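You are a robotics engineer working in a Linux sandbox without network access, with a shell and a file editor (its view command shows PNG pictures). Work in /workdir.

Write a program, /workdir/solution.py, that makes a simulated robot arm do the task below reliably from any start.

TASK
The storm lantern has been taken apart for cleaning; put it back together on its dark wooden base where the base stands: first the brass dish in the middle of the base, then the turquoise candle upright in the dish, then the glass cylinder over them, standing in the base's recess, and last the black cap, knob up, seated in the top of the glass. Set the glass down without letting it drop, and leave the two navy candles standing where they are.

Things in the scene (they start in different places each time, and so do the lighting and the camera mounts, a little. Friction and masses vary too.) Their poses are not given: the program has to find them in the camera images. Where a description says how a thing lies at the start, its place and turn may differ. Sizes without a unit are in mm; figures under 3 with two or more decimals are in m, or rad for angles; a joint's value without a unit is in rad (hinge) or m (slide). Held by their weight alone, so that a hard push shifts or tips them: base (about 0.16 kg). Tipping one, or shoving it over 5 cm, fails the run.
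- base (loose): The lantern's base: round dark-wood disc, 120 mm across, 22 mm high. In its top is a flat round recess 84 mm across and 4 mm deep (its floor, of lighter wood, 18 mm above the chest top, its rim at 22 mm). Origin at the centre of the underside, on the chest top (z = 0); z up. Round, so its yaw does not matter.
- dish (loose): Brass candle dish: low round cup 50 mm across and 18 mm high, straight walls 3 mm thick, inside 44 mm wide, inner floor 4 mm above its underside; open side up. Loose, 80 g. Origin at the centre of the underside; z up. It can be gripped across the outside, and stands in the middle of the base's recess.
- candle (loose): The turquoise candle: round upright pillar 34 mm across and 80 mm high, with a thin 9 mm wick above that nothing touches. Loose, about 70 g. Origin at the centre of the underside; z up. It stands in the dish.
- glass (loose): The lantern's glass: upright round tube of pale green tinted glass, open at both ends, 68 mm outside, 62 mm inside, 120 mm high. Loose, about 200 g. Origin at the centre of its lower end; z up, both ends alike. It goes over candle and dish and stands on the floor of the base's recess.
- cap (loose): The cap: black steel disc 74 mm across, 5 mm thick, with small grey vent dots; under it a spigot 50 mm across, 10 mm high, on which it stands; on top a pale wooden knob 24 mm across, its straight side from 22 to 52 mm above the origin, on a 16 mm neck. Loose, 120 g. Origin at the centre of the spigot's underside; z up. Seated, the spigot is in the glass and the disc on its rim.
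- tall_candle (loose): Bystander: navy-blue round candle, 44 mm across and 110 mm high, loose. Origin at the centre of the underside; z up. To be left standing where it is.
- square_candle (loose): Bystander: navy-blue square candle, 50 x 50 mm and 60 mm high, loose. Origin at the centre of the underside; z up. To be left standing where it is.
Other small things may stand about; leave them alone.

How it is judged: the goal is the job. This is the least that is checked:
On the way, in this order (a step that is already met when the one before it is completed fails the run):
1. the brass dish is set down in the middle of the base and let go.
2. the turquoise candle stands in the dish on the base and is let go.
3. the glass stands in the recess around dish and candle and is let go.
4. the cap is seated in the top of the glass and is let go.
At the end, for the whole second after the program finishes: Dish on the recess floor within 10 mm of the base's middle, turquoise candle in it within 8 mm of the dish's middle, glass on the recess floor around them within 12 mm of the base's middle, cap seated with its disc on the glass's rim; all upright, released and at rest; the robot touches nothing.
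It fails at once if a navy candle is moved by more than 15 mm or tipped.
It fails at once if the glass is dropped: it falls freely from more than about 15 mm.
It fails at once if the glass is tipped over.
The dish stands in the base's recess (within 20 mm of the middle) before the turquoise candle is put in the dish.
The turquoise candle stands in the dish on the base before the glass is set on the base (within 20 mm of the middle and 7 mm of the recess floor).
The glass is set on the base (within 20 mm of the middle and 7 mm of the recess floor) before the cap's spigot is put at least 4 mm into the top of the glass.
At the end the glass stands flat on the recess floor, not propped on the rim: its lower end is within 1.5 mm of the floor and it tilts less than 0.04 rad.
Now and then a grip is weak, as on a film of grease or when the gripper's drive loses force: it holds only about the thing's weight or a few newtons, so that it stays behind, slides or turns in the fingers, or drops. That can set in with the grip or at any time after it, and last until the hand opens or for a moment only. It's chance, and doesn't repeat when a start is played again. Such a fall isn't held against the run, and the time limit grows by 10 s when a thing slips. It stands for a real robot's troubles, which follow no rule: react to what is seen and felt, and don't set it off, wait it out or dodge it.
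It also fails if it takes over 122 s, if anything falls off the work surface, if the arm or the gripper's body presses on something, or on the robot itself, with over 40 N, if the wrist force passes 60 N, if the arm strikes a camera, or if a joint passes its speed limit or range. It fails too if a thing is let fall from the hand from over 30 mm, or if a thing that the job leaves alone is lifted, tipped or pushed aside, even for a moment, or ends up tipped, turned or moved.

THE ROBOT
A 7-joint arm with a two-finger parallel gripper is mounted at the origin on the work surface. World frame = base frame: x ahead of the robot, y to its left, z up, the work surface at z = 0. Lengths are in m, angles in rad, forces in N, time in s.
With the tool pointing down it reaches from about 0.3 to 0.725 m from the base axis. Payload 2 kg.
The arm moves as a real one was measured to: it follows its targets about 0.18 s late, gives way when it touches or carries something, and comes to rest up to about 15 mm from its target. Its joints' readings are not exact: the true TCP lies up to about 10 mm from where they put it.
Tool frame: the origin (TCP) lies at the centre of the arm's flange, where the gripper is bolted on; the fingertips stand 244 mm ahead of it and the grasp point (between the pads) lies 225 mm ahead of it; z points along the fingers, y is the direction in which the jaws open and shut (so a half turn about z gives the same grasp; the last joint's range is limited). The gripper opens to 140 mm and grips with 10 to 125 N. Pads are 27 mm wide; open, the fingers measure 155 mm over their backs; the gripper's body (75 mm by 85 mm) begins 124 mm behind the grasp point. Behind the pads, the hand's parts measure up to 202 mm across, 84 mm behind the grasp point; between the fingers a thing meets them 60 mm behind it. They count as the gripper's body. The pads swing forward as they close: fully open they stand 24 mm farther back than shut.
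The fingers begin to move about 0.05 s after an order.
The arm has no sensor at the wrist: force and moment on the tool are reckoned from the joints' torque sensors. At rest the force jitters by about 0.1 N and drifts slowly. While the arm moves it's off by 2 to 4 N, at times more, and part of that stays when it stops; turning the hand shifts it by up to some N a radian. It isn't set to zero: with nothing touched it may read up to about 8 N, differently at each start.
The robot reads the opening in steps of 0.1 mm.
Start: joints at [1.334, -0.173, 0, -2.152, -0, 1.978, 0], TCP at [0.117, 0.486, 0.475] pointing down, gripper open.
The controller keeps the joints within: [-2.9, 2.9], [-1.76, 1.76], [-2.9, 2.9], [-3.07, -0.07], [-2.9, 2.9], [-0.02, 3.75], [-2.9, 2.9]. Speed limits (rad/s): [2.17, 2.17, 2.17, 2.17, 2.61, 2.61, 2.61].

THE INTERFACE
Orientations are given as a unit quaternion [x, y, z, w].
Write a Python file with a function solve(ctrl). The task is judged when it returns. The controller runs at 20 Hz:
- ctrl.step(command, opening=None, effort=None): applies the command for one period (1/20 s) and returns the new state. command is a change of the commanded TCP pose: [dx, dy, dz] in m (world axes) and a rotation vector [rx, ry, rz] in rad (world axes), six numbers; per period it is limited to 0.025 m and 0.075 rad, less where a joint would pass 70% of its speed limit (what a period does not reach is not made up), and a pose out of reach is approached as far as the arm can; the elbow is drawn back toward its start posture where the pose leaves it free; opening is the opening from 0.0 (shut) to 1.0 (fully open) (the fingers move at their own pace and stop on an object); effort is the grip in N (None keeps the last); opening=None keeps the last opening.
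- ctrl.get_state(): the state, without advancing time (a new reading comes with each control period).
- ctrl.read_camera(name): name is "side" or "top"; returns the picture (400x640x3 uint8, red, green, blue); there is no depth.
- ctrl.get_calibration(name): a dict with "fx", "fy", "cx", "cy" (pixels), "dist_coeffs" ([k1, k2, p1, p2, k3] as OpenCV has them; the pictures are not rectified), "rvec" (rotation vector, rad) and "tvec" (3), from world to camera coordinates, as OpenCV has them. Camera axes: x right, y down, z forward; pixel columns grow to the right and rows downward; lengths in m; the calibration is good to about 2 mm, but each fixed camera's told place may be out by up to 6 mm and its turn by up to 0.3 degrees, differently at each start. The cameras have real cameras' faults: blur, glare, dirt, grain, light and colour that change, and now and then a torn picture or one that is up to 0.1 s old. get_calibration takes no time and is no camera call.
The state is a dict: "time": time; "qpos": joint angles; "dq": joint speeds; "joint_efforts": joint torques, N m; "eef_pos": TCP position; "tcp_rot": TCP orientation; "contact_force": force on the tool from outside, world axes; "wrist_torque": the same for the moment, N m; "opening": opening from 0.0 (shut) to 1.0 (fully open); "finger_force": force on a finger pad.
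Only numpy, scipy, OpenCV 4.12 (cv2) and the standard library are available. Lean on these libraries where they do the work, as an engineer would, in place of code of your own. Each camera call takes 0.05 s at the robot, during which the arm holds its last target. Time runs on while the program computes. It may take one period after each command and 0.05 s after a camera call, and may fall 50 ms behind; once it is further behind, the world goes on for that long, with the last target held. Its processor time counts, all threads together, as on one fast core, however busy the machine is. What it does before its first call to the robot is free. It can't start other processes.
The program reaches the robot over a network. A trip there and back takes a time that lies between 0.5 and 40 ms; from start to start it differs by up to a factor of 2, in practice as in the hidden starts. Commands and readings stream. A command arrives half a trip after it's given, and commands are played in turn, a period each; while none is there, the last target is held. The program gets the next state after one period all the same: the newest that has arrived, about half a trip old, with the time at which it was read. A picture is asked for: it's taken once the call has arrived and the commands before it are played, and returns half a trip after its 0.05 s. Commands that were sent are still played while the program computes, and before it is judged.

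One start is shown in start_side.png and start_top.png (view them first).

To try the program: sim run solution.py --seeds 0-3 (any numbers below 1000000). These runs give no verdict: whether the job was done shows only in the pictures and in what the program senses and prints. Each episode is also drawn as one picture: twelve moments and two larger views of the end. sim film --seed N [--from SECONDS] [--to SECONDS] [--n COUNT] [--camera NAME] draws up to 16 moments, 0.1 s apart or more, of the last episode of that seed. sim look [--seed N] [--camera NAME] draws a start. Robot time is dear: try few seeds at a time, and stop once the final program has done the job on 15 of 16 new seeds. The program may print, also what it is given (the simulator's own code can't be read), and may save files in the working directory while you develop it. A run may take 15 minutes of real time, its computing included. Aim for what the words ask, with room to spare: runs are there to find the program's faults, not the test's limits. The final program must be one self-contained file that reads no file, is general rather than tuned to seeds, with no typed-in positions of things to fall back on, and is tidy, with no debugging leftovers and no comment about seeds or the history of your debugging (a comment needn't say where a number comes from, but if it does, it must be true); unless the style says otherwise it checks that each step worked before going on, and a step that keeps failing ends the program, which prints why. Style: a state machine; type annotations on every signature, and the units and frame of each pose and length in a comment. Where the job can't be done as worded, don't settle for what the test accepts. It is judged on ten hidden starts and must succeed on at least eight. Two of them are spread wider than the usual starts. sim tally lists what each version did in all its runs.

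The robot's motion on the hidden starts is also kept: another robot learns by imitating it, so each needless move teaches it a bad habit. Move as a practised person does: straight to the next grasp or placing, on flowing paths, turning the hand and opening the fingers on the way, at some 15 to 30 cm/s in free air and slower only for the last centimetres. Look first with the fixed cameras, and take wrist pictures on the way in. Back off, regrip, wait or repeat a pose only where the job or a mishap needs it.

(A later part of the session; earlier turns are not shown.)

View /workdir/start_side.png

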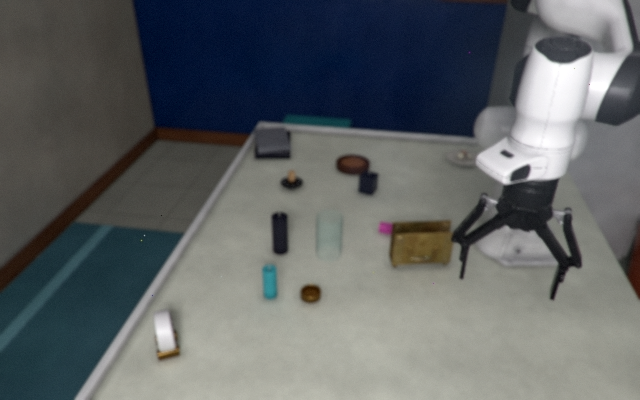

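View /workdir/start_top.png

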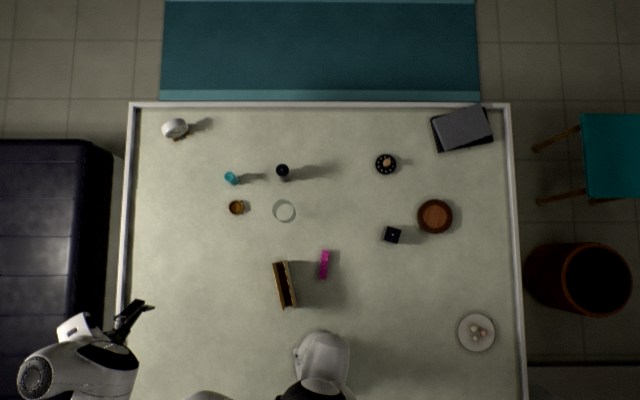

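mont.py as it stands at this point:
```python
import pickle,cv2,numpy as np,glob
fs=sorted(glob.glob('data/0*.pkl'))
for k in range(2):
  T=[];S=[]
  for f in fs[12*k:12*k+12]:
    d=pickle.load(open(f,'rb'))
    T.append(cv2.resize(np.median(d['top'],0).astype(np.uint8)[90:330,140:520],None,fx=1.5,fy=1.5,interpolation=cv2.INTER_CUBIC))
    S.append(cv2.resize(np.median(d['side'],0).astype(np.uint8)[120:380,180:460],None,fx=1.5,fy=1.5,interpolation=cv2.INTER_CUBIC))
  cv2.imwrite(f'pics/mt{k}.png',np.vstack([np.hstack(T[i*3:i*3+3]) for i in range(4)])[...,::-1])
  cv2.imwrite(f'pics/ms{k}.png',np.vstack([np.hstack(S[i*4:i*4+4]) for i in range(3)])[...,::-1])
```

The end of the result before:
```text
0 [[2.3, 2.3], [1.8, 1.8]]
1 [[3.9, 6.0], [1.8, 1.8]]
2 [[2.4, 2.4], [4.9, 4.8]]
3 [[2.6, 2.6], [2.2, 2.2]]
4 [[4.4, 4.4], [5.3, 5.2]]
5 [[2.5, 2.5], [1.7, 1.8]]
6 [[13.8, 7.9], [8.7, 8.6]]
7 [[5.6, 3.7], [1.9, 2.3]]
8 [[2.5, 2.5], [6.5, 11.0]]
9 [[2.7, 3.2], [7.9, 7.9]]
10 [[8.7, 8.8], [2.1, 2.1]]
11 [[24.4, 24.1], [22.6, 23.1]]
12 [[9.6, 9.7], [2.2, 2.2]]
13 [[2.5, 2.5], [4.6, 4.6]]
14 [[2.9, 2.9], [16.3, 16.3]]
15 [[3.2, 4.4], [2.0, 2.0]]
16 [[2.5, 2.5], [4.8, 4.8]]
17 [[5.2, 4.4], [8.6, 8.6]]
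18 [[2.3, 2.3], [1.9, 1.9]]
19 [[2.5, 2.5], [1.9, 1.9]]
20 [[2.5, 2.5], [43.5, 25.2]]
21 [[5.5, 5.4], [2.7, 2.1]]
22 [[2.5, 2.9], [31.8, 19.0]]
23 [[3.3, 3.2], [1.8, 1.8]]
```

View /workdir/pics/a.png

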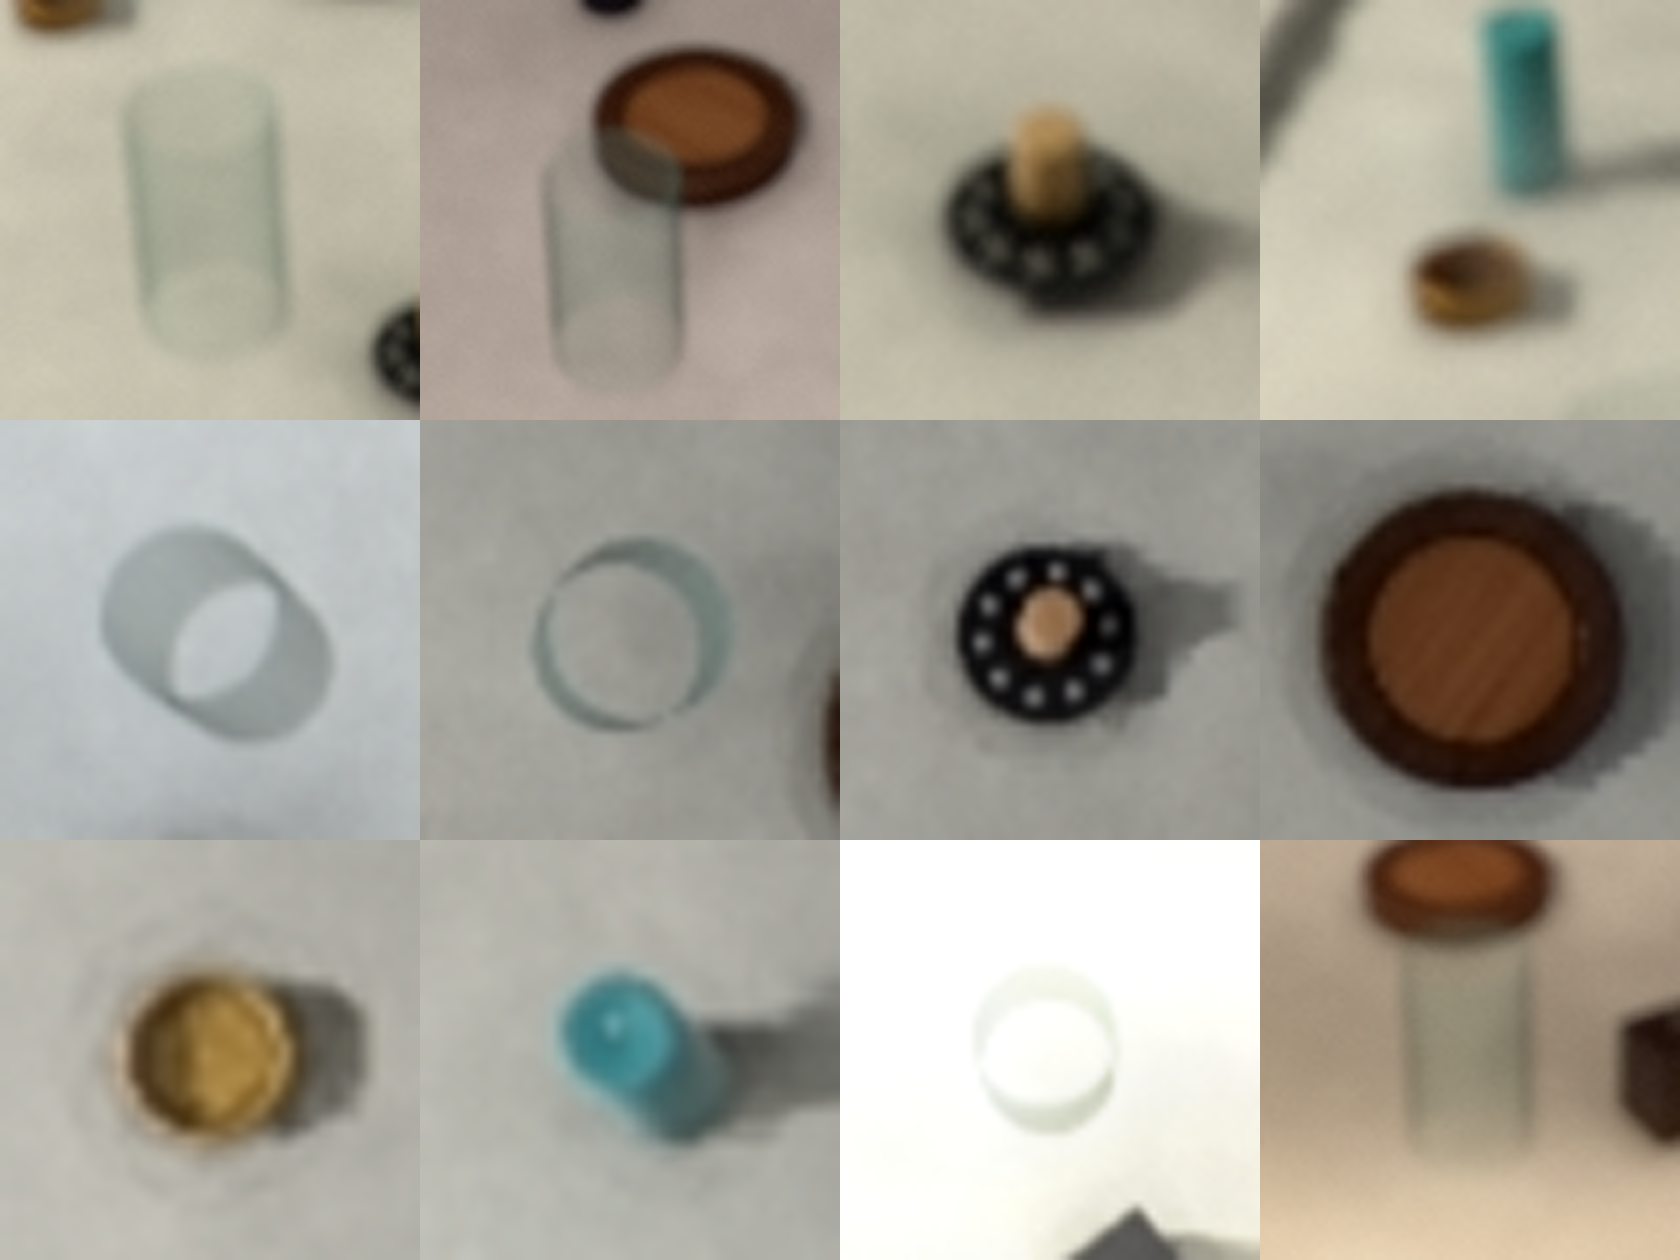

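```bash
cd /workdir; mkdir -p src; cat > src/a_model.py <<'E'
"""Reassembles the storm lantern: dish, candle, glass and cap go onto the base in turn.

Rendered models of the parts and of the fingertips are fitted to the pictures of the two fixed
cameras. One Kalman filter joins these sightings with what the hand feels, and estimates the parts'
places together with the errors of the camera mounts and of the joint readings. A state machine
picks and places by that estimate and checks each step.

Units are m, rad, N and s; picture coordinates are pixels. "World" is the robot's base frame, with
the work surface at z = 0. "Tool" is the flange's frame: z along the fingers, y along the jaws.
A pose is a 4 x 4 matrix that takes a body's frame to the world.
"""
from __future__ import annotations

from dataclasses import dataclass, field, replace
from enum import Enum, auto
from typing import Any, Callable, Iterable, Sequence

import cv2
import numpy as np
from scipy.spatial import ConvexHull
from scipy.spatial.transform import Rotation

cv2.setNumThreads(1)

Array = np.ndarray
Colour = tuple[float, float, float]  # red, green, blue, as shares of the work surface's colour


# ---------------------------------------------------------------------------- shapes


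def make_pose(place: Sequence[float], turn: Array | None = None) -> Array:
    """The pose with origin `place` (m, world) and rotation matrix `turn` (upright if None)."""
    pose = np.eye(4)
    pose[:3, 3] = place
    if turn is not None:
        pose[:3, :3] = turn
    return pose


def rotation(vector: Sequence[float]) -> Array:
    """The matrix of a rotation vector (rad)."""
    return cv2.Rodrigues(np.asarray(vector, float))[0]


@dataclass(frozen=True, eq=False)
class Solid:
    """A box, cylinder or tube around the z axis of its frame; lengths in m, in that frame."""

    low: float
    high: float
    radius: float  # of a box: half its size along x
    colour: Colour | None  # None: only known to hide what is behind it
    bore: float = 0.0  # inner radius of a tube
    half_y: float = 0.0  # of a box: half its size along y
    clear: bool = False  # see-through; its colour is then the tint of one wall
    pose: Array = field(default_factory=lambda: np.eye(4))

    def corners(self) -> Array:
        """The corners of its bounding box (m, world)."""
        a, b = self.radius, self.half_y or self.radius
        box = np.array([(x, y, z) for x in (-a, a) for y in (-b, b) for z in (self.low, self.high)])
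        return box @ self.pose[:3, :3].T + self.pose[:3, 3]


@dataclass(frozen=True)
class Thing:
    """A loose thing; lengths in m, in its own frame (origin at the centre of the underside)."""

    radius: float
    height: float
    solids: tuple[Solid, ...]
    brightness_weight: float  # low where gleams and shadows make colour the better guide

    def at(self, pose: Array) -> list[Solid]:
        """Its solids when it has this pose (world)."""
        return [replace(solid, pose=pose) for solid in self.solids]


DARK_WOOD, LIGHT_WOOD, KNOB_WOOD = (0.36, 0.22, 0.16), (0.78, 0.47, 0.29), (1.05, 0.82, 0.58)
BRASS, TURQUOISE, NAVY = (0.75, 0.53, 0.18), (0.35, 0.80, 0.82), (0.18, 0.17, 0.21)
STEEL, GLASS_TINT, FINGER_BLACK = (0.19, 0.19, 0.19), (0.86, 0.92, 0.91), (0.22, 0.20, 0.19)

THINGS = {
    "base": Thing(0.060, 0.022, (Solid(0, 0.022, 0.060, DARK_WOOD, bore=0.042),
                                 Solid(0, 0.018, 0.042, LIGHT_WOOD)), 0.7),
    "dish": Thing(0.025, 0.018, (Solid(0, 0.018, 0.025, BRASS, bore=0.022),
                                 Solid(0, 0.004, 0.022, BRASS)), 0.15),
    "candle": Thing(0.017, 0.089, (Solid(0, 0.080, 0.017, TURQUOISE),), 0.15),
    "glass": Thing(0.034, 0.120, (Solid(0, 0.120, 0.034, GLASS_TINT, bore=0.031, clear=True),), 1.0),
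    "cap": Thing(0.037, 0.052, (Solid(0, 0.010, 0.025, STEEL), Solid(0.010, 0.015, 0.037, STEEL),
                                Solid(0.015, 0.022, 0.008, KNOB_WOOD),
                                Solid(0.022, 0.052, 0.012, KNOB_WOOD)), 0.7),
    "tall_candle": Thing(0.022, 0.119, (Solid(0, 0.110, 0.022, NAVY),), 1.0),
    # Its turn is not measured: it is drawn round, and kept clear of as far as its corners reach.
    "square_candle": Thing(0.036, 0.069, (Solid(0, 0.060, 0.029, NAVY),), 1.0),
}


# ---------------------------------------------------------------------------- the robot's geometry

FULL_GAP = 0.140  # m between the open pads
SHUT_TIP = 0.244  # m, tool z of the shut fingertips
PAD_HALF_WIDTH = 0.0135  # m, tool x
PAD_THICKNESS = 0.008  # m, tool y
PAD_LENGTH = 0.066  # m, tool z, from the fingertip to the linkage
LINK_LENGTH = 0.100  # m, of the links on which the pads swing
LINK_HALF_WIDTH = 0.020  # m, tool x
LINK_OVERHANG = 0.031  # m, tool y, by which the linkage stands out behind a pad's face
# The arm's links as modified Denavit-Hartenberg rows: a (m), d (m), alpha (quarter turns).
ARM_LINKS = ((0, 0.333, 0), (0, 0, -1), (0, 0.316, 1), (0.0825, 0, 1), (-0.0825, 0.384, -1),
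             (0, 0, 1), (0.088, 0.107, 1))


def link_poses(joints: Array) -> list[Array]:
    """The poses (world) of the seven links at these joint angles (rad); the last is the tool's."""
    poses = [np.eye(4)]
    for (a, d, s), cos, sin in zip(ARM_LINKS, np.cos(joints), np.sin(joints)):
        c = 1 - abs(s)
        poses.append(poses[-1] @ np.array([[cos, -sin, 0, a], [sin * c, cos * c, -s, -s * d],
                                           [sin * s, cos * s, c, c * d], [0, 0, 0, 1]]))
    return poses[1:]


def tip_reach(gap: float) -> float:
    """Tool z (m) of the fingertips when the pads are `gap` (m) apart."""
    return SHUT_TIP - LINK_LENGTH + float(np.sqrt(LINK_LENGTH ** 2 - (gap / 2 - 0.005) ** 2))


def pointing_down(yaw: float) -> Array:
    """The rotation (tool to world) with the fingers down and tool x at `yaw` (rad) from world x."""
    return rotation([0, 0, yaw]) @ np.diag([1.0, -1.0, -1.0])


def rod(start: Array, end: Array, radius: float) -> Solid:
    """A hiding cylinder around the line from `start` to `end` (m, world), longer by its radius."""
    length = float(np.linalg.norm(end - start))
    turn = Rotation.align_vectors([end - start], [[0, 0, 1]])[0].as_matrix()
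    return Solid(-radius, length + radius, radius, None, pose=make_pose(start, turn))


def finger_solids(tool: Array, gap: float) -> list[Solid]:
    """The fingertips and their linkage, for a tool pose (world) and a gap (m)."""
    tip, solids = tip_reach(gap), []
    for side in (-1, 1):
        pad = tool @ make_pose([0, side * (gap + PAD_THICKNESS) / 2, 0])
        link = tool @ make_pose([0, side * (gap + LINK_OVERHANG) / 2, 0])
        solids.append(Solid(tip - PAD_LENGTH, tip, PAD_HALF_WIDTH, FINGER_BLACK,
                            half_y=PAD_THICKNESS / 2, pose=pad))
        solids.append(Solid(0.06, tip - PAD_LENGTH, LINK_HALF_WIDTH, None,
                            half_y=LINK_OVERHANG / 2, pose=link))
    return solids


def arm_solids(joints: Array) -> list[Solid]:
    """Generous hulls of the arm and the gripper's body at these joint angles (rad)."""
    poses = link_poses(joints)
    shoulder, elbow, wrist, flange = (poses[i][:3, 3] for i in (1, 3, 5, 6))
    return [rod(shoulder, elbow, 0.10), rod(elbow, wrist, 0.11),
            Solid(-0.20, 0.04, 0.10, None, pose=poses[6]), Solid(0, 0.11, 0.05, None, pose=poses[6])]
E
sed -i 's/shoulder, elbow, wrist, flange = (poses\[i\]\[:3, 3\] for i in (1, 3, 5, 6))/shoulder, elbow, wrist = (poses[i][:3, 3] for i in (1, 3, 5))/' src/a_model.py
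cat > src/b_vision.py <<'E'


# ---------------------------------------------------------------------------- pictures

BLUR = {"side": 1.3, "top": 0.7}  # pixels, each camera's own
# Takes red, green and blue to brightness and two colour differences, which shadows do not change.
OPPONENTS = np.array([[0.33, 0.34, 0.33], [1.0, 0.0, -1.0], [-0.6, 1.2, -0.6]], np.float32).T
FACES = 4  # of a solid: its ends, the left and the right half of its side, its bore


@dataclass(frozen=True, eq=False)
class Camera:
    """A fixed camera."""

    name: str
    matrix: Array  # pixels
    distortion: Array
    turn: Array  # camera to world
    place: Array  # m, world

    @staticmethod
    def from_calibration(name: str, told: dict[str, Any]) -> Camera:
        """The camera as the robot describes it."""
        matrix = np.array([[told["fx"], 0, told["cx"]], [0, told["fy"], told["cy"]], [0, 0, 1]])
        turn = rotation(told["rvec"]).T
        return Camera(name, matrix, np.asarray(told["dist_coeffs"], float), turn,
                      -turn @ np.asarray(told["tvec"], float))

    def corrected(self, error: Array) -> Camera:
        """The camera shifted by error[:3] (m, world) and turned by error[3:] (rad, world)."""
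        return replace(self, place=self.place + error[:3], turn=rotation(error[3:]) @ self.turn)

    def project(self, points: Array) -> Array:
        """The pixels (n x 2) of points (m, world)."""
        local = (np.reshape(points, (-1, 3)) - self.place) @ self.turn
        pixels = cv2.projectPoints(local, np.zeros(3), np.zeros(3), self.matrix, self.distortion)[0]
        return pixels.reshape(-1, 2)

    def rays(self, pixels: Array) -> Array:
        """The directions (n x 3, world) in which pixels look."""
        flat = np.reshape(pixels, (-1, 1, 2)).astype(np.float32)
        plane = cv2.undistortPoints(flat, self.matrix, self.distortion).reshape(-1, 2)
        return np.c_[plane, np.ones(len(plane))] @ self.turn.T

    def step(self, point: Array, pixels: Sequence[float]) -> Array:
        """The move (m, world) across the view that shifts `point` (m, world) by `pixels`."""
        depth = (point - self.place) @ self.turn[:, 2]
        return self.turn[:, :2] @ (np.asarray(pixels) * depth / self.matrix[0, 0])


def merge_frames(frames: Sequence[Array]) -> Array:
    """One picture from three: flicker bands are evened out, and the median drops a torn frame."""
    even = []
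    for frame in frames:
        grey = cv2.cvtColor(frame[:, ::8], cv2.COLOR_RGB2GRAY).astype(np.float32) + 1
        bands = np.median(grey / cv2.blur(grey, (1, 61)), axis=1)
        bands = cv2.GaussianBlur(bands[:, None], (1, 0), 0, sigmaY=2.0)
        even.append(frame * (1 / bands[..., None]))
    a, b, c = even
    return np.maximum(np.minimum(a, b), np.minimum(np.maximum(a, b), c))


def flatten(picture: Array) -> Array:
    """The picture as shares of the surface's local colour."""
    small = cv2.resize(picture, None, fx=0.25, fy=0.25, interpolation=cv2.INTER_AREA)
    surface = cv2.medianBlur(np.clip(small * 0.8, 4, 255).astype(np.uint8), 25) / np.float32(0.8)
    return picture / cv2.resize(cv2.blur(surface, (5, 5)), picture.shape[1::-1])


def edges(image: Array, blur: float = 0.0) -> Array:
    """Band-pass filter that keeps outlines and drops shading; `blur` (pixels) is applied first."""
    fine = cv2.GaussianBlur(image, (0, 0), float(np.hypot(0.7, blur)))
    return (fine - cv2.GaussianBlur(fine, (0, 0), 2.2)).reshape(image.shape)


def shifted(solids: Iterable[Solid], move: Array) -> list[Solid]:
    """The solids moved by `move` (m, world)."""
    return [replace(solid, pose=make_pose(move) @ solid.pose) for solid in solids]


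def trace(solid: Solid, eye: Array, rays: Array) -> tuple[Array, Array]:
    """Where rays (3 x n, world) from `eye` (m, world) first meet a solid.

    Returns the distances in ray lengths (inf for a miss) and the faces met; for a clear tube, how
    many walls' worth of tint each ray takes on in place of the faces.
    """
    turn = solid.pose[:3, :3].T
    o = (turn @ (eye - solid.pose[:3, 3])).tolist()
    d = turn.astype(np.float32) @ rays

    def slab(axis: int, low: float, high: float) -> tuple[Array, Array]:
        first, second = (low - o[axis]) / d[axis], (high - o[axis]) / d[axis]
        return np.minimum(first, second), np.maximum(first, second)

    def circle(radius: float) -> tuple[Array, Array]:
        half = np.sqrt(radius ** 2 * square - aside ** 2) / square
        return nearest - half, nearest + half

    with np.errstate(divide="ignore", invalid="ignore"):
        top, bottom = slab(2, solid.low, solid.high)
        square, aside = d[0] ** 2 + d[1] ** 2, o[0] * d[1] - o[1] * d[0]
        nearest = -(o[0] * d[0] + o[1] * d[1]) / square
        if solid.half_y:
            across, along = slab(0, -solid.radius, solid.radius), slab(1, -solid.half_y, solid.half_y)
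            near, far = np.maximum(across[0], along[0]), np.minimum(across[1], along[1])
            face = np.zeros(len(near), int)
        else:
            near, far = circle(solid.radius)
            face = (near > top) * (1 + (aside > 0))
        enter, leave = np.maximum(near, top), np.minimum(far, bottom)
        if solid.bore:
            bore_near, bore_far = circle(solid.bore)
            inside = (bore_near < enter) & (enter < bore_far)
            enter, face = np.where(inside, bore_far, enter), np.where(inside, 3, face)
            if solid.clear:
                grazing = np.isnan(bore_far)
                face = np.where(grazing, 2.5, 1.0 + (~inside & (bore_far < leave)))
        return np.where(enter < leave, enter, np.inf), face


class Window:
    """A rectangle of a camera's picture, in which solids can be drawn."""

    def __init__(self, camera: Camera, around: Sequence[Solid], margin: int, fineness: int) -> None:
        """Frames `around` with `margin` pixels to spare; casts `fineness` squared rays a pixel."""
        self.camera, self.fineness = camera, fineness
        pixels = camera.project(np.vstack([solid.corners() for solid in around]))
        self.corner = np.floor(pixels.min(0)).astype(int) - margin
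        self.size = np.ceil(pixels.max(0)).astype(int) + margin - self.corner  # width, height
        width, height = self.size
        grid = np.dstack(np.meshgrid(np.arange(width), np.arange(height))) + self.corner
        rays = camera.rays(grid).reshape(height, width, 3).astype(np.float32)
        self.rays = np.moveaxis(cv2.resize(rays, None, fx=fineness, fy=fineness), 2, 0)
        rows, columns = np.indices(self.rays.shape[1:]) // fineness
        self.pixel_of_ray = rows * width + columns

    def cut(self, picture: Array, extra: int = 0) -> Array:
        """The window's part of a picture, with `extra` pixels all round."""
        centre = self.corner + (self.size - 1) / 2
        size = tuple((self.size + 2 * extra).tolist())
        return np.dstack([cv2.getRectSubPix(plane, size, tuple(centre)) for plane in cv2.split(picture)])

    def hits(self, solids: Sequence[Solid]) -> list[tuple[tuple[slice, slice], Array, Array]]:
        """For each solid: the rays that come near it, and their distances and faces."""
        found = []
        for solid in solids:
            pixels = (self.camera.project(solid.corners()) - self.corner) * self.fineness
            low, high = (np.clip(p, 0, self.size * self.fineness).astype(int)
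                         for p in (pixels.min(0), pixels.max(0) + self.fineness + 1))
            region = slice(low[1], high[1]), slice(low[0], high[0])
            rays = self.rays[:, region[0], region[1]]
            distance, face = trace(solid, self.camera.place, rays.reshape(3, -1))
            found.append((region, distance.reshape(rays.shape[1:]), face.reshape(rays.shape[1:])))
        return found

    def cover(self, solids: Sequence[Solid], hits: list[tuple[Any, Array, Array]]) -> Array:
        """The share of each pixel (height x width x layers) that each face of each solid takes.

        A clear solid's first two layers hold its tint before the surface and before other solids.
        """
        count, layers = int(self.size.prod()), FACES * len(solids) + 1
        depth = np.full(self.rays.shape[1:], np.inf, np.float32)
        layer = np.full(depth.shape, layers - 1)
        for index, (solid, (region, distance, face)) in enumerate(zip(solids, hits)):
            if not solid.clear:
                nearer = distance < depth[region]
                depth[region][nearer] = distance[nearer]
                layer[region][nearer] = FACES * index + face[nearer]
        total = np.bincount((self.pixel_of_ray * layers + layer).ravel(), minlength=count * layers)
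        total = total.astype(np.float32)
        for index, (solid, (region, distance, walls)) in enumerate(zip(solids, hits)):
            if solid.clear:
                nearer = distance < depth[region]
                slot = self.pixel_of_ray[region] * layers + FACES * index + np.isfinite(depth[region])
                total += np.bincount(slot[nearer], walls[nearer], count * layers)
        return total.reshape(self.size[1], self.size[0], layers)[..., :-1] / self.fineness ** 2


def palette(solids: Sequence[Solid]) -> Array:
    """What each layer of Window.cover is expected to add to the surface's colour."""
    colours = np.repeat([solid.colour or FINGER_BLACK for solid in solids], FACES, axis=0) - 1.0
    for index, solid in enumerate(solids):
        if solid.clear:
            colours[FACES * index + 1] += 0.2
    return colours.astype(np.float32)


@dataclass(frozen=True)
class Sighting:
    """Where a point of a body was seen."""

    pixel: Array
    covariance: Array  # pixels squared
    likeness: float  # correlation between the picture and the body's model, up to 1


def sight(camera: Camera, picture: Array, body: Sequence[Solid], point: Array,
          others: Sequence[Solid], search: int, brightness_weight: float) -> Sighting | None:
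    """Fits a body to a flattened picture and tells where its `point` (m, world) appears.

    The body is sought within `search` pixels of its given pose, among the `others`. Every face's
    colour is fitted too. Returns None if the body is hidden.
    """
    window = Window(camera, [solid for solid in body if solid.colour], 7, 3)
    mix = OPPONENTS * np.float32([brightness_weight, 1, 1])
    blur = BLUR[camera.name]
    nearby = [(solid, hit) for solid, hit in zip(others, window.hits(others))
              if np.isfinite(hit[1]).any()]
    others = [solid for solid, _ in nearby]
    solids = [*body, *others]
    usual = palette(solids) @ mix
    own = np.arange(len(usual)) < FACES * len(body)
    hiding = np.repeat([solid.colour is None for solid in solids], FACES)

    def cover(shift: Array, around: list[Any]) -> Array:
        return window.cover(solids, window.hits(shifted(body, camera.step(point, shift))) + around)

    def in_view(layers: Array) -> Array:
        hidden = (layers[..., hiding].sum(2) > 0).astype(np.uint8)
        return 1 - cv2.GaussianBlur(cv2.dilate(hidden, np.ones((5, 5))).astype(np.float32), (0, 0), 1)

    # Whole pixels: correlate what the body adds to the scene with what the others leave unexplained.
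    layers = cover(np.zeros(2), [hit for _, hit in nearby])
    alone = window.cover(body, window.hits(body))[..., ~hiding[own]].sum()
    if (layers[..., own & ~hiding].sum(2) * in_view(layers)).sum() < 0.15 * alone:
        return None
    wide = Window(camera, [solid for solid in body if solid.colour], 7 + search, 2)
    scenery = np.zeros((*wide.size[::-1], 3), np.float32)
    if others:
        scenery = wide.cover(others, wide.hits(others)) @ usual[~own]
    inner = slice(search, -search), slice(search, -search)
    template = edges(layers @ usual - scenery[inner], blur) * in_view(layers)[..., None] ** 2
    rest = edges(wide.cut(picture) @ mix) - edges(scenery, blur)
    scores = cv2.matchTemplate(rest, template, cv2.TM_CCORR)
    start = np.array(cv2.minMaxLoc(scores)[3]) - search

    # Fractions of a pixel: Gauss-Newton on the shift and the colours, outliers weighted down.
    body = shifted(body, camera.step(point, start))
    window = Window(camera, [solid for solid in body if solid.colour], 7, 3)
    around = window.hits(others)
    seen = edges(window.cut(picture, 4) @ mix)[4:-4, 4:-4].reshape(-1, 3)
    shift, colours, slopes = np.zeros(2), usual.copy(), None
    for _ in range(3):
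        layers = cover(shift, around)
        if slopes is None:
            used = layers.sum((0, 1)) > 0.3
            slopes = [(cover(step, around) - cover(-step, around))[..., used] * 1.5
                      for step in np.eye(2) / 3]
            near = cv2.dilate((layers[..., own & ~hiding].sum(2) > 0).astype(np.uint8), np.ones((7, 7)))
            mask = (near * in_view(layers) ** 2).ravel()
            rows, weight = mask > 0.05, mask[mask > 0.05]
            colours, prior, seen = colours[used], usual[used], seen[rows]
        basis = edges(np.ascontiguousarray(layers[..., used]), blur).reshape(len(mask), -1)[rows]
        for _ in range(2):
            normal = basis.T @ (basis * weight[:, None]) + 0.02 * np.eye(len(prior))
            colours = prior + np.linalg.solve(normal, basis.T @ ((seen - basis @ prior) * weight[:, None]))
            misfit = seen - basis @ colours
            size = np.sum(misfit ** 2, axis=1)
            weight = mask[rows] / (1 + size / (4 * np.median(size) + 1e-6))
        slope = np.stack([edges(s @ colours.astype(np.float32), blur).reshape(-1, 3)[rows] for s in slopes])
        slope -= basis @ np.linalg.solve(normal, basis.T @ (slope * weight[:, None]))
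        information = np.einsum("inc,jnc,n->ij", slope, slope, weight) + 1e-6 * np.eye(2)
        shift += np.clip(np.linalg.solve(information, np.einsum("inc,nc,n->i", slope, misfit, weight)), -1, 1)

    mine = (own & ~hiding)[used]
    model, left = basis[:, mine] @ prior[mine], seen - basis[:, ~mine] @ colours[~mine]
    model, left = model * mask[rows, None], left * mask[rows, None]
    likeness = float(np.sum(model * left) / (np.linalg.norm(model) * np.linalg.norm(left) + 1e-9))
    # Neighbouring pixels err together, and the models are not exact.
    covariance = 15 * np.average(size, weights=weight) * np.linalg.inv(information) + 0.15 ** 2 * np.eye(2)
    return Sighting(camera.project(point)[0] + start + shift, covariance, likeness)


# ---------------------------------------------------------------------------- searching the surface

GRID_STEP = 0.005  # m
GRID_X = np.arange(0.20, 0.80, GRID_STEP)  # m, world
GRID_Y = np.arange(-0.60, 0.60, GRID_STEP)  # m, world
GRID = np.dstack(np.meshgrid(GRID_X, GRID_Y, [0.0], indexing="ij")).reshape(len(GRID_X), -1, 3)
IN_REACH = np.abs(np.linalg.norm(GRID, axis=2) - 0.53) < 0.24
TILE = 30  # grid steps over which a thing looks much the same


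def likeness_map(camera: Camera, picture: Array, pixels: Array, thing: Thing, turn: Array | None = None,
                 height: float = 0.0) -> Array:
    """For each grid point (at `pixels`), how like the thing standing there the picture looks."""
    mix = OPPONENTS * np.float32([0.6, 1, 1])
    image = cv2.copyMakeBorder(edges(picture @ mix), *[100] * 4, cv2.BORDER_CONSTANT)
    result = np.zeros(GRID.shape[:2], np.float32)
    for i in range(0, len(GRID_X), TILE):
        for j in range(0, len(GRID_Y), TILE):
            tile = slice(i, i + TILE), slice(j, j + TILE)
            if not IN_REACH[tile].any():
                continue
            middle = GRID[tile].mean((0, 1))
            solids = thing.at(make_pose(middle + [0, 0, height], turn))
            window = Window(camera, solids, 4, 2)
            drawn = window.cover(solids, window.hits(solids)) @ palette(solids) @ mix
            template = edges(drawn, BLUR[camera.name])
            corners = (pixels[tile] + window.corner - camera.project(middle)[0] + 100).astype(np.float32)
            low = np.maximum(corners.min((0, 1)).astype(int), 0)
            high = corners.max((0, 1)).astype(int) + 2 + window.size
            part = image[low[1]:high[1], low[0]:high[0]]
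            if part.shape[0] < template.shape[0] or part.shape[1] < template.shape[1]:
                continue
            product = cv2.matchTemplate(part, template, cv2.TM_CCORR)
            energy = cv2.boxFilter(np.sum(part ** 2, axis=2), -1, tuple(window.size.tolist()),
                                   anchor=(0, 0), normalize=False)[:product.shape[0], :product.shape[1]]
            power = float(np.sum(template ** 2))
            scores = product / np.sqrt(power * (energy + 0.05 * power))
            result[tile] = cv2.remap(scores, corners - low.astype(np.float32), None, cv2.INTER_LINEAR)
    return result * IN_REACH


def find_things(cameras: dict[str, Camera], pictures: dict[str, Array],
                names: Sequence[str]) -> dict[str, tuple[Array, float]]:
    """The rough place (m, world) and the likeness of each named thing on the work surface."""
    pixels = {name: camera.project(GRID).reshape(*GRID.shape[:2], 2) for name, camera in cameras.items()}
    maps = {}
    for name in names:
        top, side = (likeness_map(cameras[c], pictures[c], pixels[c], THINGS[name]) for c in ("top", "side"))
        maps[name] = (top + cv2.dilate(side, np.ones((9, 5)))) / 2
    found = {}
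    while maps:
        name = max(maps, key=lambda n: maps[n].max())
        scores = maps.pop(name)
        place = GRID[np.unravel_index(scores.argmax(), scores.shape)]
        found[name] = place, float(scores.max())
        for other in maps:
            maps[other][np.linalg.norm(GRID - place, axis=2) < THINGS[name].radius + THINGS[other].radius - 0.01] = 0
    return found
E
cat > src/c_belief.py <<'E'


# ---------------------------------------------------------------------------- the estimate


class Belief:
    """Extended Kalman filter over the robot's and the cameras' errors and the things' places.

    The state holds the joint readings' errors (rad), a small further error of the hand (m, world),
    each camera's shift and turn (m and rad, world), and each thing's origin (m; in the world, but
    in the tool frame while it is held).
    """

    JOINTS, HAND = slice(0, 7), slice(7, 10)
    MOUNTS = {"side": slice(10, 16), "top": slice(16, 22)}
    PLACES = {name: slice(22 + 3 * i, 25 + 3 * i) for i, name in enumerate(THINGS)}

    def __init__(self, cameras: dict[str, Camera]) -> None:
        self.told = cameras
        spread = [0.004] * 7 + [0.001] * 3 + ([0.003] * 3 + [0.0025] * 3) * 2 + [0.0] * 3 * len(THINGS)
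        self.mean, self.covariance = np.zeros(len(spread)), np.diag(np.square(spread))
        self.held: str | None = None
        self.turn_in_hand = np.eye(3)  # held thing to tool

    def camera(self, name: str, x: Array | None = None) -> Camera:
        """A camera as it really stands, by the state `x` (the best estimate if None)."""
        return self.told[name].corrected((self.mean if x is None else x)[self.MOUNTS[name]])

    def tool(self, joints: Array, x: Array | None = None) -> Array:
        """The tool's true pose (world) at these joint readings (rad)."""
        x = self.mean if x is None else x
        return make_pose(x[self.HAND]) @ link_poses(joints + x[self.JOINTS])[-1]

    def pose(self, name: str, joints: Array, x: Array | None = None) -> Array:
        """A thing's pose (world) at these joint readings (rad)."""
        x = self.mean if x is None else x
        if name == self.held:
            return self.tool(joints, x) @ make_pose(x[self.PLACES[name]], self.turn_in_hand)
        return make_pose(x[self.PLACES[name]])

    def linearise(self, function: Callable[[Array], Array]) -> tuple[Array, Array]:
        """A function's value and Jacobian at the best estimate."""
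        value = np.atleast_1d(function(self.mean))
        steps = self.mean + 1e-6 * np.eye(len(self.mean))
        return value, np.array([(function(x) - value) / 1e-6 for x in steps]).T

    def observe(self, function: Callable[[Array], Array], measured: Array | float, noise: Array | float,
                gate: float = 4.5) -> bool:
        """Takes in a measurement with covariance `noise`, unless it is over `gate` deviations off."""
        value, jacobian = self.linearise(function)
        surprise = measured - value
        total = jacobian @ self.covariance @ jacobian.T + noise
        if surprise @ np.linalg.solve(total, surprise) > gate ** 2:
            return False
        gain = np.linalg.solve(total, jacobian @ self.covariance).T
        self.mean = self.mean + gain @ surprise
        self.covariance -= gain @ total @ gain.T
        return True

    def restate(self, name: str, function: Callable[[Array], Array], spread: Sequence[float]) -> None:
        """Replaces a thing's origin by a function of the state, give or take `spread` (m)."""
        value, rows = self.linearise(function)
        jacobian = np.eye(len(self.mean))
        jacobian[self.PLACES[name]] = rows
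        self.mean[self.PLACES[name]] = value
        self.covariance = jacobian @ self.covariance @ jacobian.T
        self.loosen(self.PLACES[name], spread)

    def loosen(self, entries: slice, spread: Sequence[float]) -> None:
        """Allows for an unknown change of three entries by about `spread` (m)."""
        self.covariance[entries, entries] += np.diag(np.square(spread))
E
cat > build.sh <<'E'
cat src/*.py > solution.py
E
sh build.sh
cat > t1.py <<'E'
import pickle,time,sys,glob
from solution import *
np.set_printoptions(precision=2,suppress=True,linewidth=200)
allr={}
out=[]
for f in sorted(glob.glob('data/0*.pkl')):
    d=pickle.load(open(f,'rb'))
    t=time.process_time()
    cams={n:Camera.from_calibration(n,d[n+'_cal']) for n in('side','top')}
    pics={n:flatten(merge_frames(d[n])) for n in cams}
    t0=time.process_time()
    fd=find_things(cams,pics,list(THINGS))
    t1=time.process_time()
    b=Belief(cams);q=d['st']['qpos']
    for n,(p,s) in fd.items(): b.restate(n,lambda x:p,[.02,.02,0])
    S={}
    for c in('top','side'):
      for n in fd:
        ot=[s for m in fd if m!=n for s in THINGS[m].at(b.pose(m,q))]
        mid=np.array([0,0,THINGS[n].height/2])
        s=sight(b.camera(c),pics[c],THINGS[n].at(b.pose(n,q)),b.pose(n,q)[:3,3]+mid,ot,5,THINGS[n].brightness_weight)
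        S[c,n]=s
        if s and not b.observe(lambda x:b.camera(c,x).project(b.pose(n,q,x)[:3,3]+mid)[0],s.pixel,s.covariance+(n=='square_candle')*np.eye(2)): print('  rejected',c,n)
    t2=time.process_time()
    print(f,'%.2f %.2f %.2f'%(t0-t,t1-t0,t2-t1),' '.join('%s %.2f/%.2f/%.2f'%(n[:4],fd[n][1],*[S[c,n].likeness if S[c,n] else -9 for c in('top','side')]) for n in THINGS))
    for (c,n),s in S.items():
        if s: allr.setdefault((c,n),[]).append([*(s.pixel-b.camera(c).project(b.pose(n,q)[:3,3]+[0,0,THINGS[n].height/2])[0]),*np.sqrt(np.diag(s.covariance))])
    im=np.ascontiguousarray(np.clip(pics['top']*170,0,255).astype(np.uint8))
    for n in fd: cv2.putText(im,n[:3],tuple(cams['top'].project(b.pose(n,q)[:3,3])[0].astype(int).tolist()),0,.4,(255,0,0))
    out.append(im[110:290,150:500])
    allr.setdefault('pos',[]).extend([fd[n][0] for n in fd])
P=np.array(allr.pop('pos'));print(P.min(0),P.max(0),np.linalg.norm(P,axis=1).min(),np.linalg.norm(P,axis=1).max())
for k,v in allr.items():
    v=np.array(v);print(k,v[:,:2].mean(0),v[:,:2].std(0),np.abs(v[:,:2]).max(0),np.median(v[:,2:],0))
cv2.imwrite('pics/a.png',np.vstack([np.hstack(out[i*4:i*4+4]) for i in range(6)])[...,::-1])
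print(link_poses(q)[-1],d['st']['eef_pos'],Rotation.from_quat(d['st']['tcp_rot']).as_matrix(),link_poses(q)[-1][:3,3]*1e3-d['st']['eef_pos']*1e3)
E
OPENBLAS_NUM_THREADS=1 python3 t1.py
```

View /workdir/pics/a.png

```text
data/000.pkl 0.38 4.88 0.41 base 0.74/0.87/0.92 dish 0.66/0.81/0.81 cand 0.71/0.74/0.78 glas 0.44/0.80/0.71 cap 0.76/0.81/0.90 tall 0.54/0.86/0.81 squa 0.55/0.59/0.73
  rejected side dish
data/001.pkl 0.05 4.16 0.37 base 0.74/0.81/0.82 dish 0.59/0.75/0.77 cand 0.63/0.77/0.77 glas 0.61/0.77/0.83 cap 0.62/0.84/0.71 tall 0.72/0.80/0.83 squa 0.61/0.59/0.80
data/002.pkl 0.05 4.60 0.39 base 0.67/0.74/0.89 dish 0.74/0.88/0.82 cand 0.71/0.85/0.80 glas 0.40/0.78/0.76 cap 0.83/0.88/0.91 tall 0.62/0.71/0.82 squa 0.62/0.65/0.78
data/003.pkl 0.03 3.49 0.45 base 0.66/0.77/0.86 dish 0.76/0.83/0.83 cand 0.60/0.68/0.78 glas 0.33/0.73/0.79 cap 0.80/0.85/0.90 tall 0.62/0.75/0.82 squa 0.60/0.62/0.70
data/004.pkl 0.02 3.08 0.38 base 0.45/0.70/0.69 dish 0.73/0.87/0.85 cand 0.72/0.88/0.73 glas 0.46/0.79/0.49 cap 0.49/0.60/0.62 tall 0.47/0.73/0.71 squa 0.47/0.58/0.65
data/005.pkl 0.04 4.75 0.74 base 0.55/0.72/0.77 dish 0.65/0.81/0.80 cand 0.74/0.88/0.79 glas 0.36/0.77/0.60 cap 0.71/0.82/0.75 tall 0.59/0.72/0.75 squa 0.59/0.58/0.74
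data/006.pkl 0.03 5.40 0.49 base 0.75/0.83/0.84 dish 0.74/0.82/0.80 cand 0.75/0.84/0.77 glas 0.48/0.77/0.68 cap 0.83/0.91/0.90 tall 0.66/0.76/0.78 squa 0.62/0.57/0.76
data/007.pkl 0.03 5.50 0.56 base 0.58/0.77/0.80 dish 0.71/0.88/0.77 cand 0.63/0.74/0.81 glas 0.30/0.70/0.75 cap 0.76/0.83/0.87 tall 0.69/0.72/0.87 squa 0.63/0.59/0.75
data/008.pkl 0.03 4.41 0.86 base 0.80/0.83/0.86 dish 0.67/0.77/0.76 cand 0.64/0.76/0.77 glas 0.63/0.80/0.73 cap 0.84/0.92/0.93 tall 0.69/0.78/0.88 squa 0.58/0.56/0.68
data/009.pkl 0.03 3.78 0.42 base 0.62/0.73/0.81 dish 0.60/0.83/0.78 cand 0.71/0.87/0.84 glas 0.43/0.76/0.45 cap 0.66/0.79/0.80 tall 0.69/0.79/0.76 squa 0.47/0.63/0.69
data/010.pkl 0.25 4.53 0.46 base 0.78/0.86/0.91 dish 0.70/0.86/0.80 cand 0.77/0.89/0.84 glas 0.43/0.77/0.66 cap 0.79/0.87/0.93 tall 0.63/0.81/0.86 squa 0.55/0.63/0.69
data/011.pkl 0.02 3.90 0.44 base 0.73/0.87/0.88 dish 0.63/0.74/0.84 cand 0.67/0.87/0.87 glas 0.23/0.37/0.67 cap 0.46/0.40/0.79 tall 0.66/0.76/0.85 squa 0.58/0.62/0.68
data/012.pkl 0.14 4.28 0.57 base 0.79/0.87/0.88 dish 0.63/0.83/0.76 cand 0.64/0.75/0.77 glas 0.49/0.78/0.67 cap 0.69/0.81/0.80 tall 0.63/0.82/0.82 squa 0.53/0.61/0.62
data/013.pkl 0.03 3.67 0.38 base 0.57/0.70/0.78 dish 0.70/0.83/0.78 cand 0.68/0.78/0.79 glas 0.42/0.75/0.67 cap 0.72/0.85/0.81 tall 0.72/0.87/0.82 squa 0.61/0.62/0.82
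data/014.pkl 0.03 4.47 0.58 base 0.67/0.80/0.84 dish 0.70/0.87/0.81 cand 0.57/0.70/0.74 glas 0.58/0.76/0.72 cap 0.72/0.81/0.82 tall 0.69/0.86/0.80 squa 0.55/0.64/0.80
data/015.pkl 0.02 4.49 0.51 base 0.75/0.83/0.86 dish 0.59/0.71/0.76 cand 0.64/0.82/0.81 glas 0.39/0.79/0.33 cap 0.55/0.84/0.90 tall 0.60/0.82/0.82 squa 0.50/0.60/0.66
data/016.pkl 0.44 3.83 0.39 base 0.78/0.82/0.85 dish 0.59/0.81/0.81 cand 0.74/0.86/0.83 glas 0.38/0.74/0.49 cap 0.62/0.75/0.72 tall 0.66/0.77/0.85 squa 0.55/0.60/0.68
data/017.pkl 0.03 4.52 0.55 base 0.69/0.84/0.83 dish 0.67/0.76/0.83 cand 0.63/0.88/0.75 glas 0.47/0.80/0.62 cap 0.68/0.82/0.77 tall 0.66/0.75/0.82 squa 0.57/0.65/0.71
data/018.pkl 0.10 4.25 0.40 base 0.75/0.88/0.90 dish 0.75/0.90/0.80 cand 0.73/0.80/0.79 glas 0.44/0.55/0.78 cap 0.59/0.75/0.73 tall 0.69/0.76/0.86 squa 0.49/0.50/0.61
data/019.pkl 0.03 4.08 0.65 base 0.70/0.79/0.83 dish 0.70/0.82/0.77 cand 0.64/0.79/0.79 glas 0.50/0.81/0.33 cap 0.58/0.60/0.77 tall 0.70/0.77/0.86 squa 0.67/0.68/0.84
data/020.pkl 0.05 4.04 0.56 base 0.60/0.70/0.85 dish 0.64/0.73/0.78 cand 0.77/0.87/0.81 glas 0.65/0.79/0.69 cap 0.67/0.73/0.82 tall 0.70/0.85/0.85 squa 0.69/0.67/0.85
data/021.pkl 0.03 4.67 0.39 base 0.79/0.87/0.87 dish 0.64/0.87/0.74 cand 0.52/0.76/0.72 glas 0.50/0.73/0.71 cap 0.82/0.89/0.90 tall 0.59/0.86/0.77 squa 0.43/0.63/0.69
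data/022.pkl 0.03 5.20 0.55 base 0.79/0.89/0.89 dish 0.76/0.86/0.86 cand 0.66/0.86/0.82 glas 0.52/0.76/0.66 cap 0.77/0.85/0.85 tall 0.70/0.72/0.87 squa 0.53/0.59/0.59
data/023.pkl 0.03 3.92 0.51 base 0.63/0.79/0.89 dish 0.71/0.86/0.75 cand 0.56/0.72/0.81 glas 0.45/0.71/0.76 cap 0.60/0.74/0.84 tall 0.57/0.80/0.89 squa 0.56/0.59/0.67
[ 0.32 -0.46  0.  ] [0.7 0.5 0. ] 0.42026777178365693 0.7177220910631081
('top', 'cap') [ 0.06 -0.09] [0.11 0.13] [0.29 0.32] [0.21 0.22]
('top', 'base') [ 0.03 -0.02] [0.1  0.05] [0.27 0.11] [0.19 0.19]
('top', 'candle') [-0.09  0.  ] [0.16 0.13] [0.75 0.24] [0.21 0.2 ]
('top', 'dish') [-0.23 -0.17] [0.27 0.14] [1.04 0.51] [0.27 0.25]
('top', 'square_candle') [0.32 0.13] [0.33 0.29] [1.12 0.83] [0.32 0.31]
('top', 'tall_candle') [0.1  0.05] [0.07 0.1 ] [0.26 0.28] [0.2 0.2]
('top', 'glass') [-0.02  0.16] [0.07 0.21] [0.13 1.02] [0.2 0.2]
('side', 'cap') [0.07 0.15] [0.09 0.13] [0.24 0.36] [0.21 0.23]
('side', 'base') [0.02 0.05] [0.05 0.12] [0.11 0.34] [0.2  0.19]
('side', 'candle') [-0.01 -0.3 ] [0.17 0.39] [0.51 1.07] [0.25 0.34]
('side', 'dish') [ 0.18 -0.29] [0.21 0.36] [1.14 1.47] [0.29 0.27]
('side', 'square_candle') [-0.14  0.36] [0.24 0.38] [0.62 0.95] [0.28 0.3 ]
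('side', 'tall_candle') [-0.06  0.18] [0.1  0.17] [0.29 0.61] [0.21 0.26]
('side', 'glass') [-0.12 -0.25] [0.13 0.48] [0.42 1.27] [0.24 0.34]
[[ 0.23  0.97  0.    0.12]
 [ 0.97 -0.23  0.    0.49]
 [ 0.   -0.   -1.    0.48]
 [ 0.    0.    0.    1.  ]] [0.12 0.49 0.48] [[ 0.23  0.97  0.  ]
 [ 0.97 -0.23  0.  ]
 [ 0.   -0.   -1.  ]] [ 0.    0.   -0.03]
```

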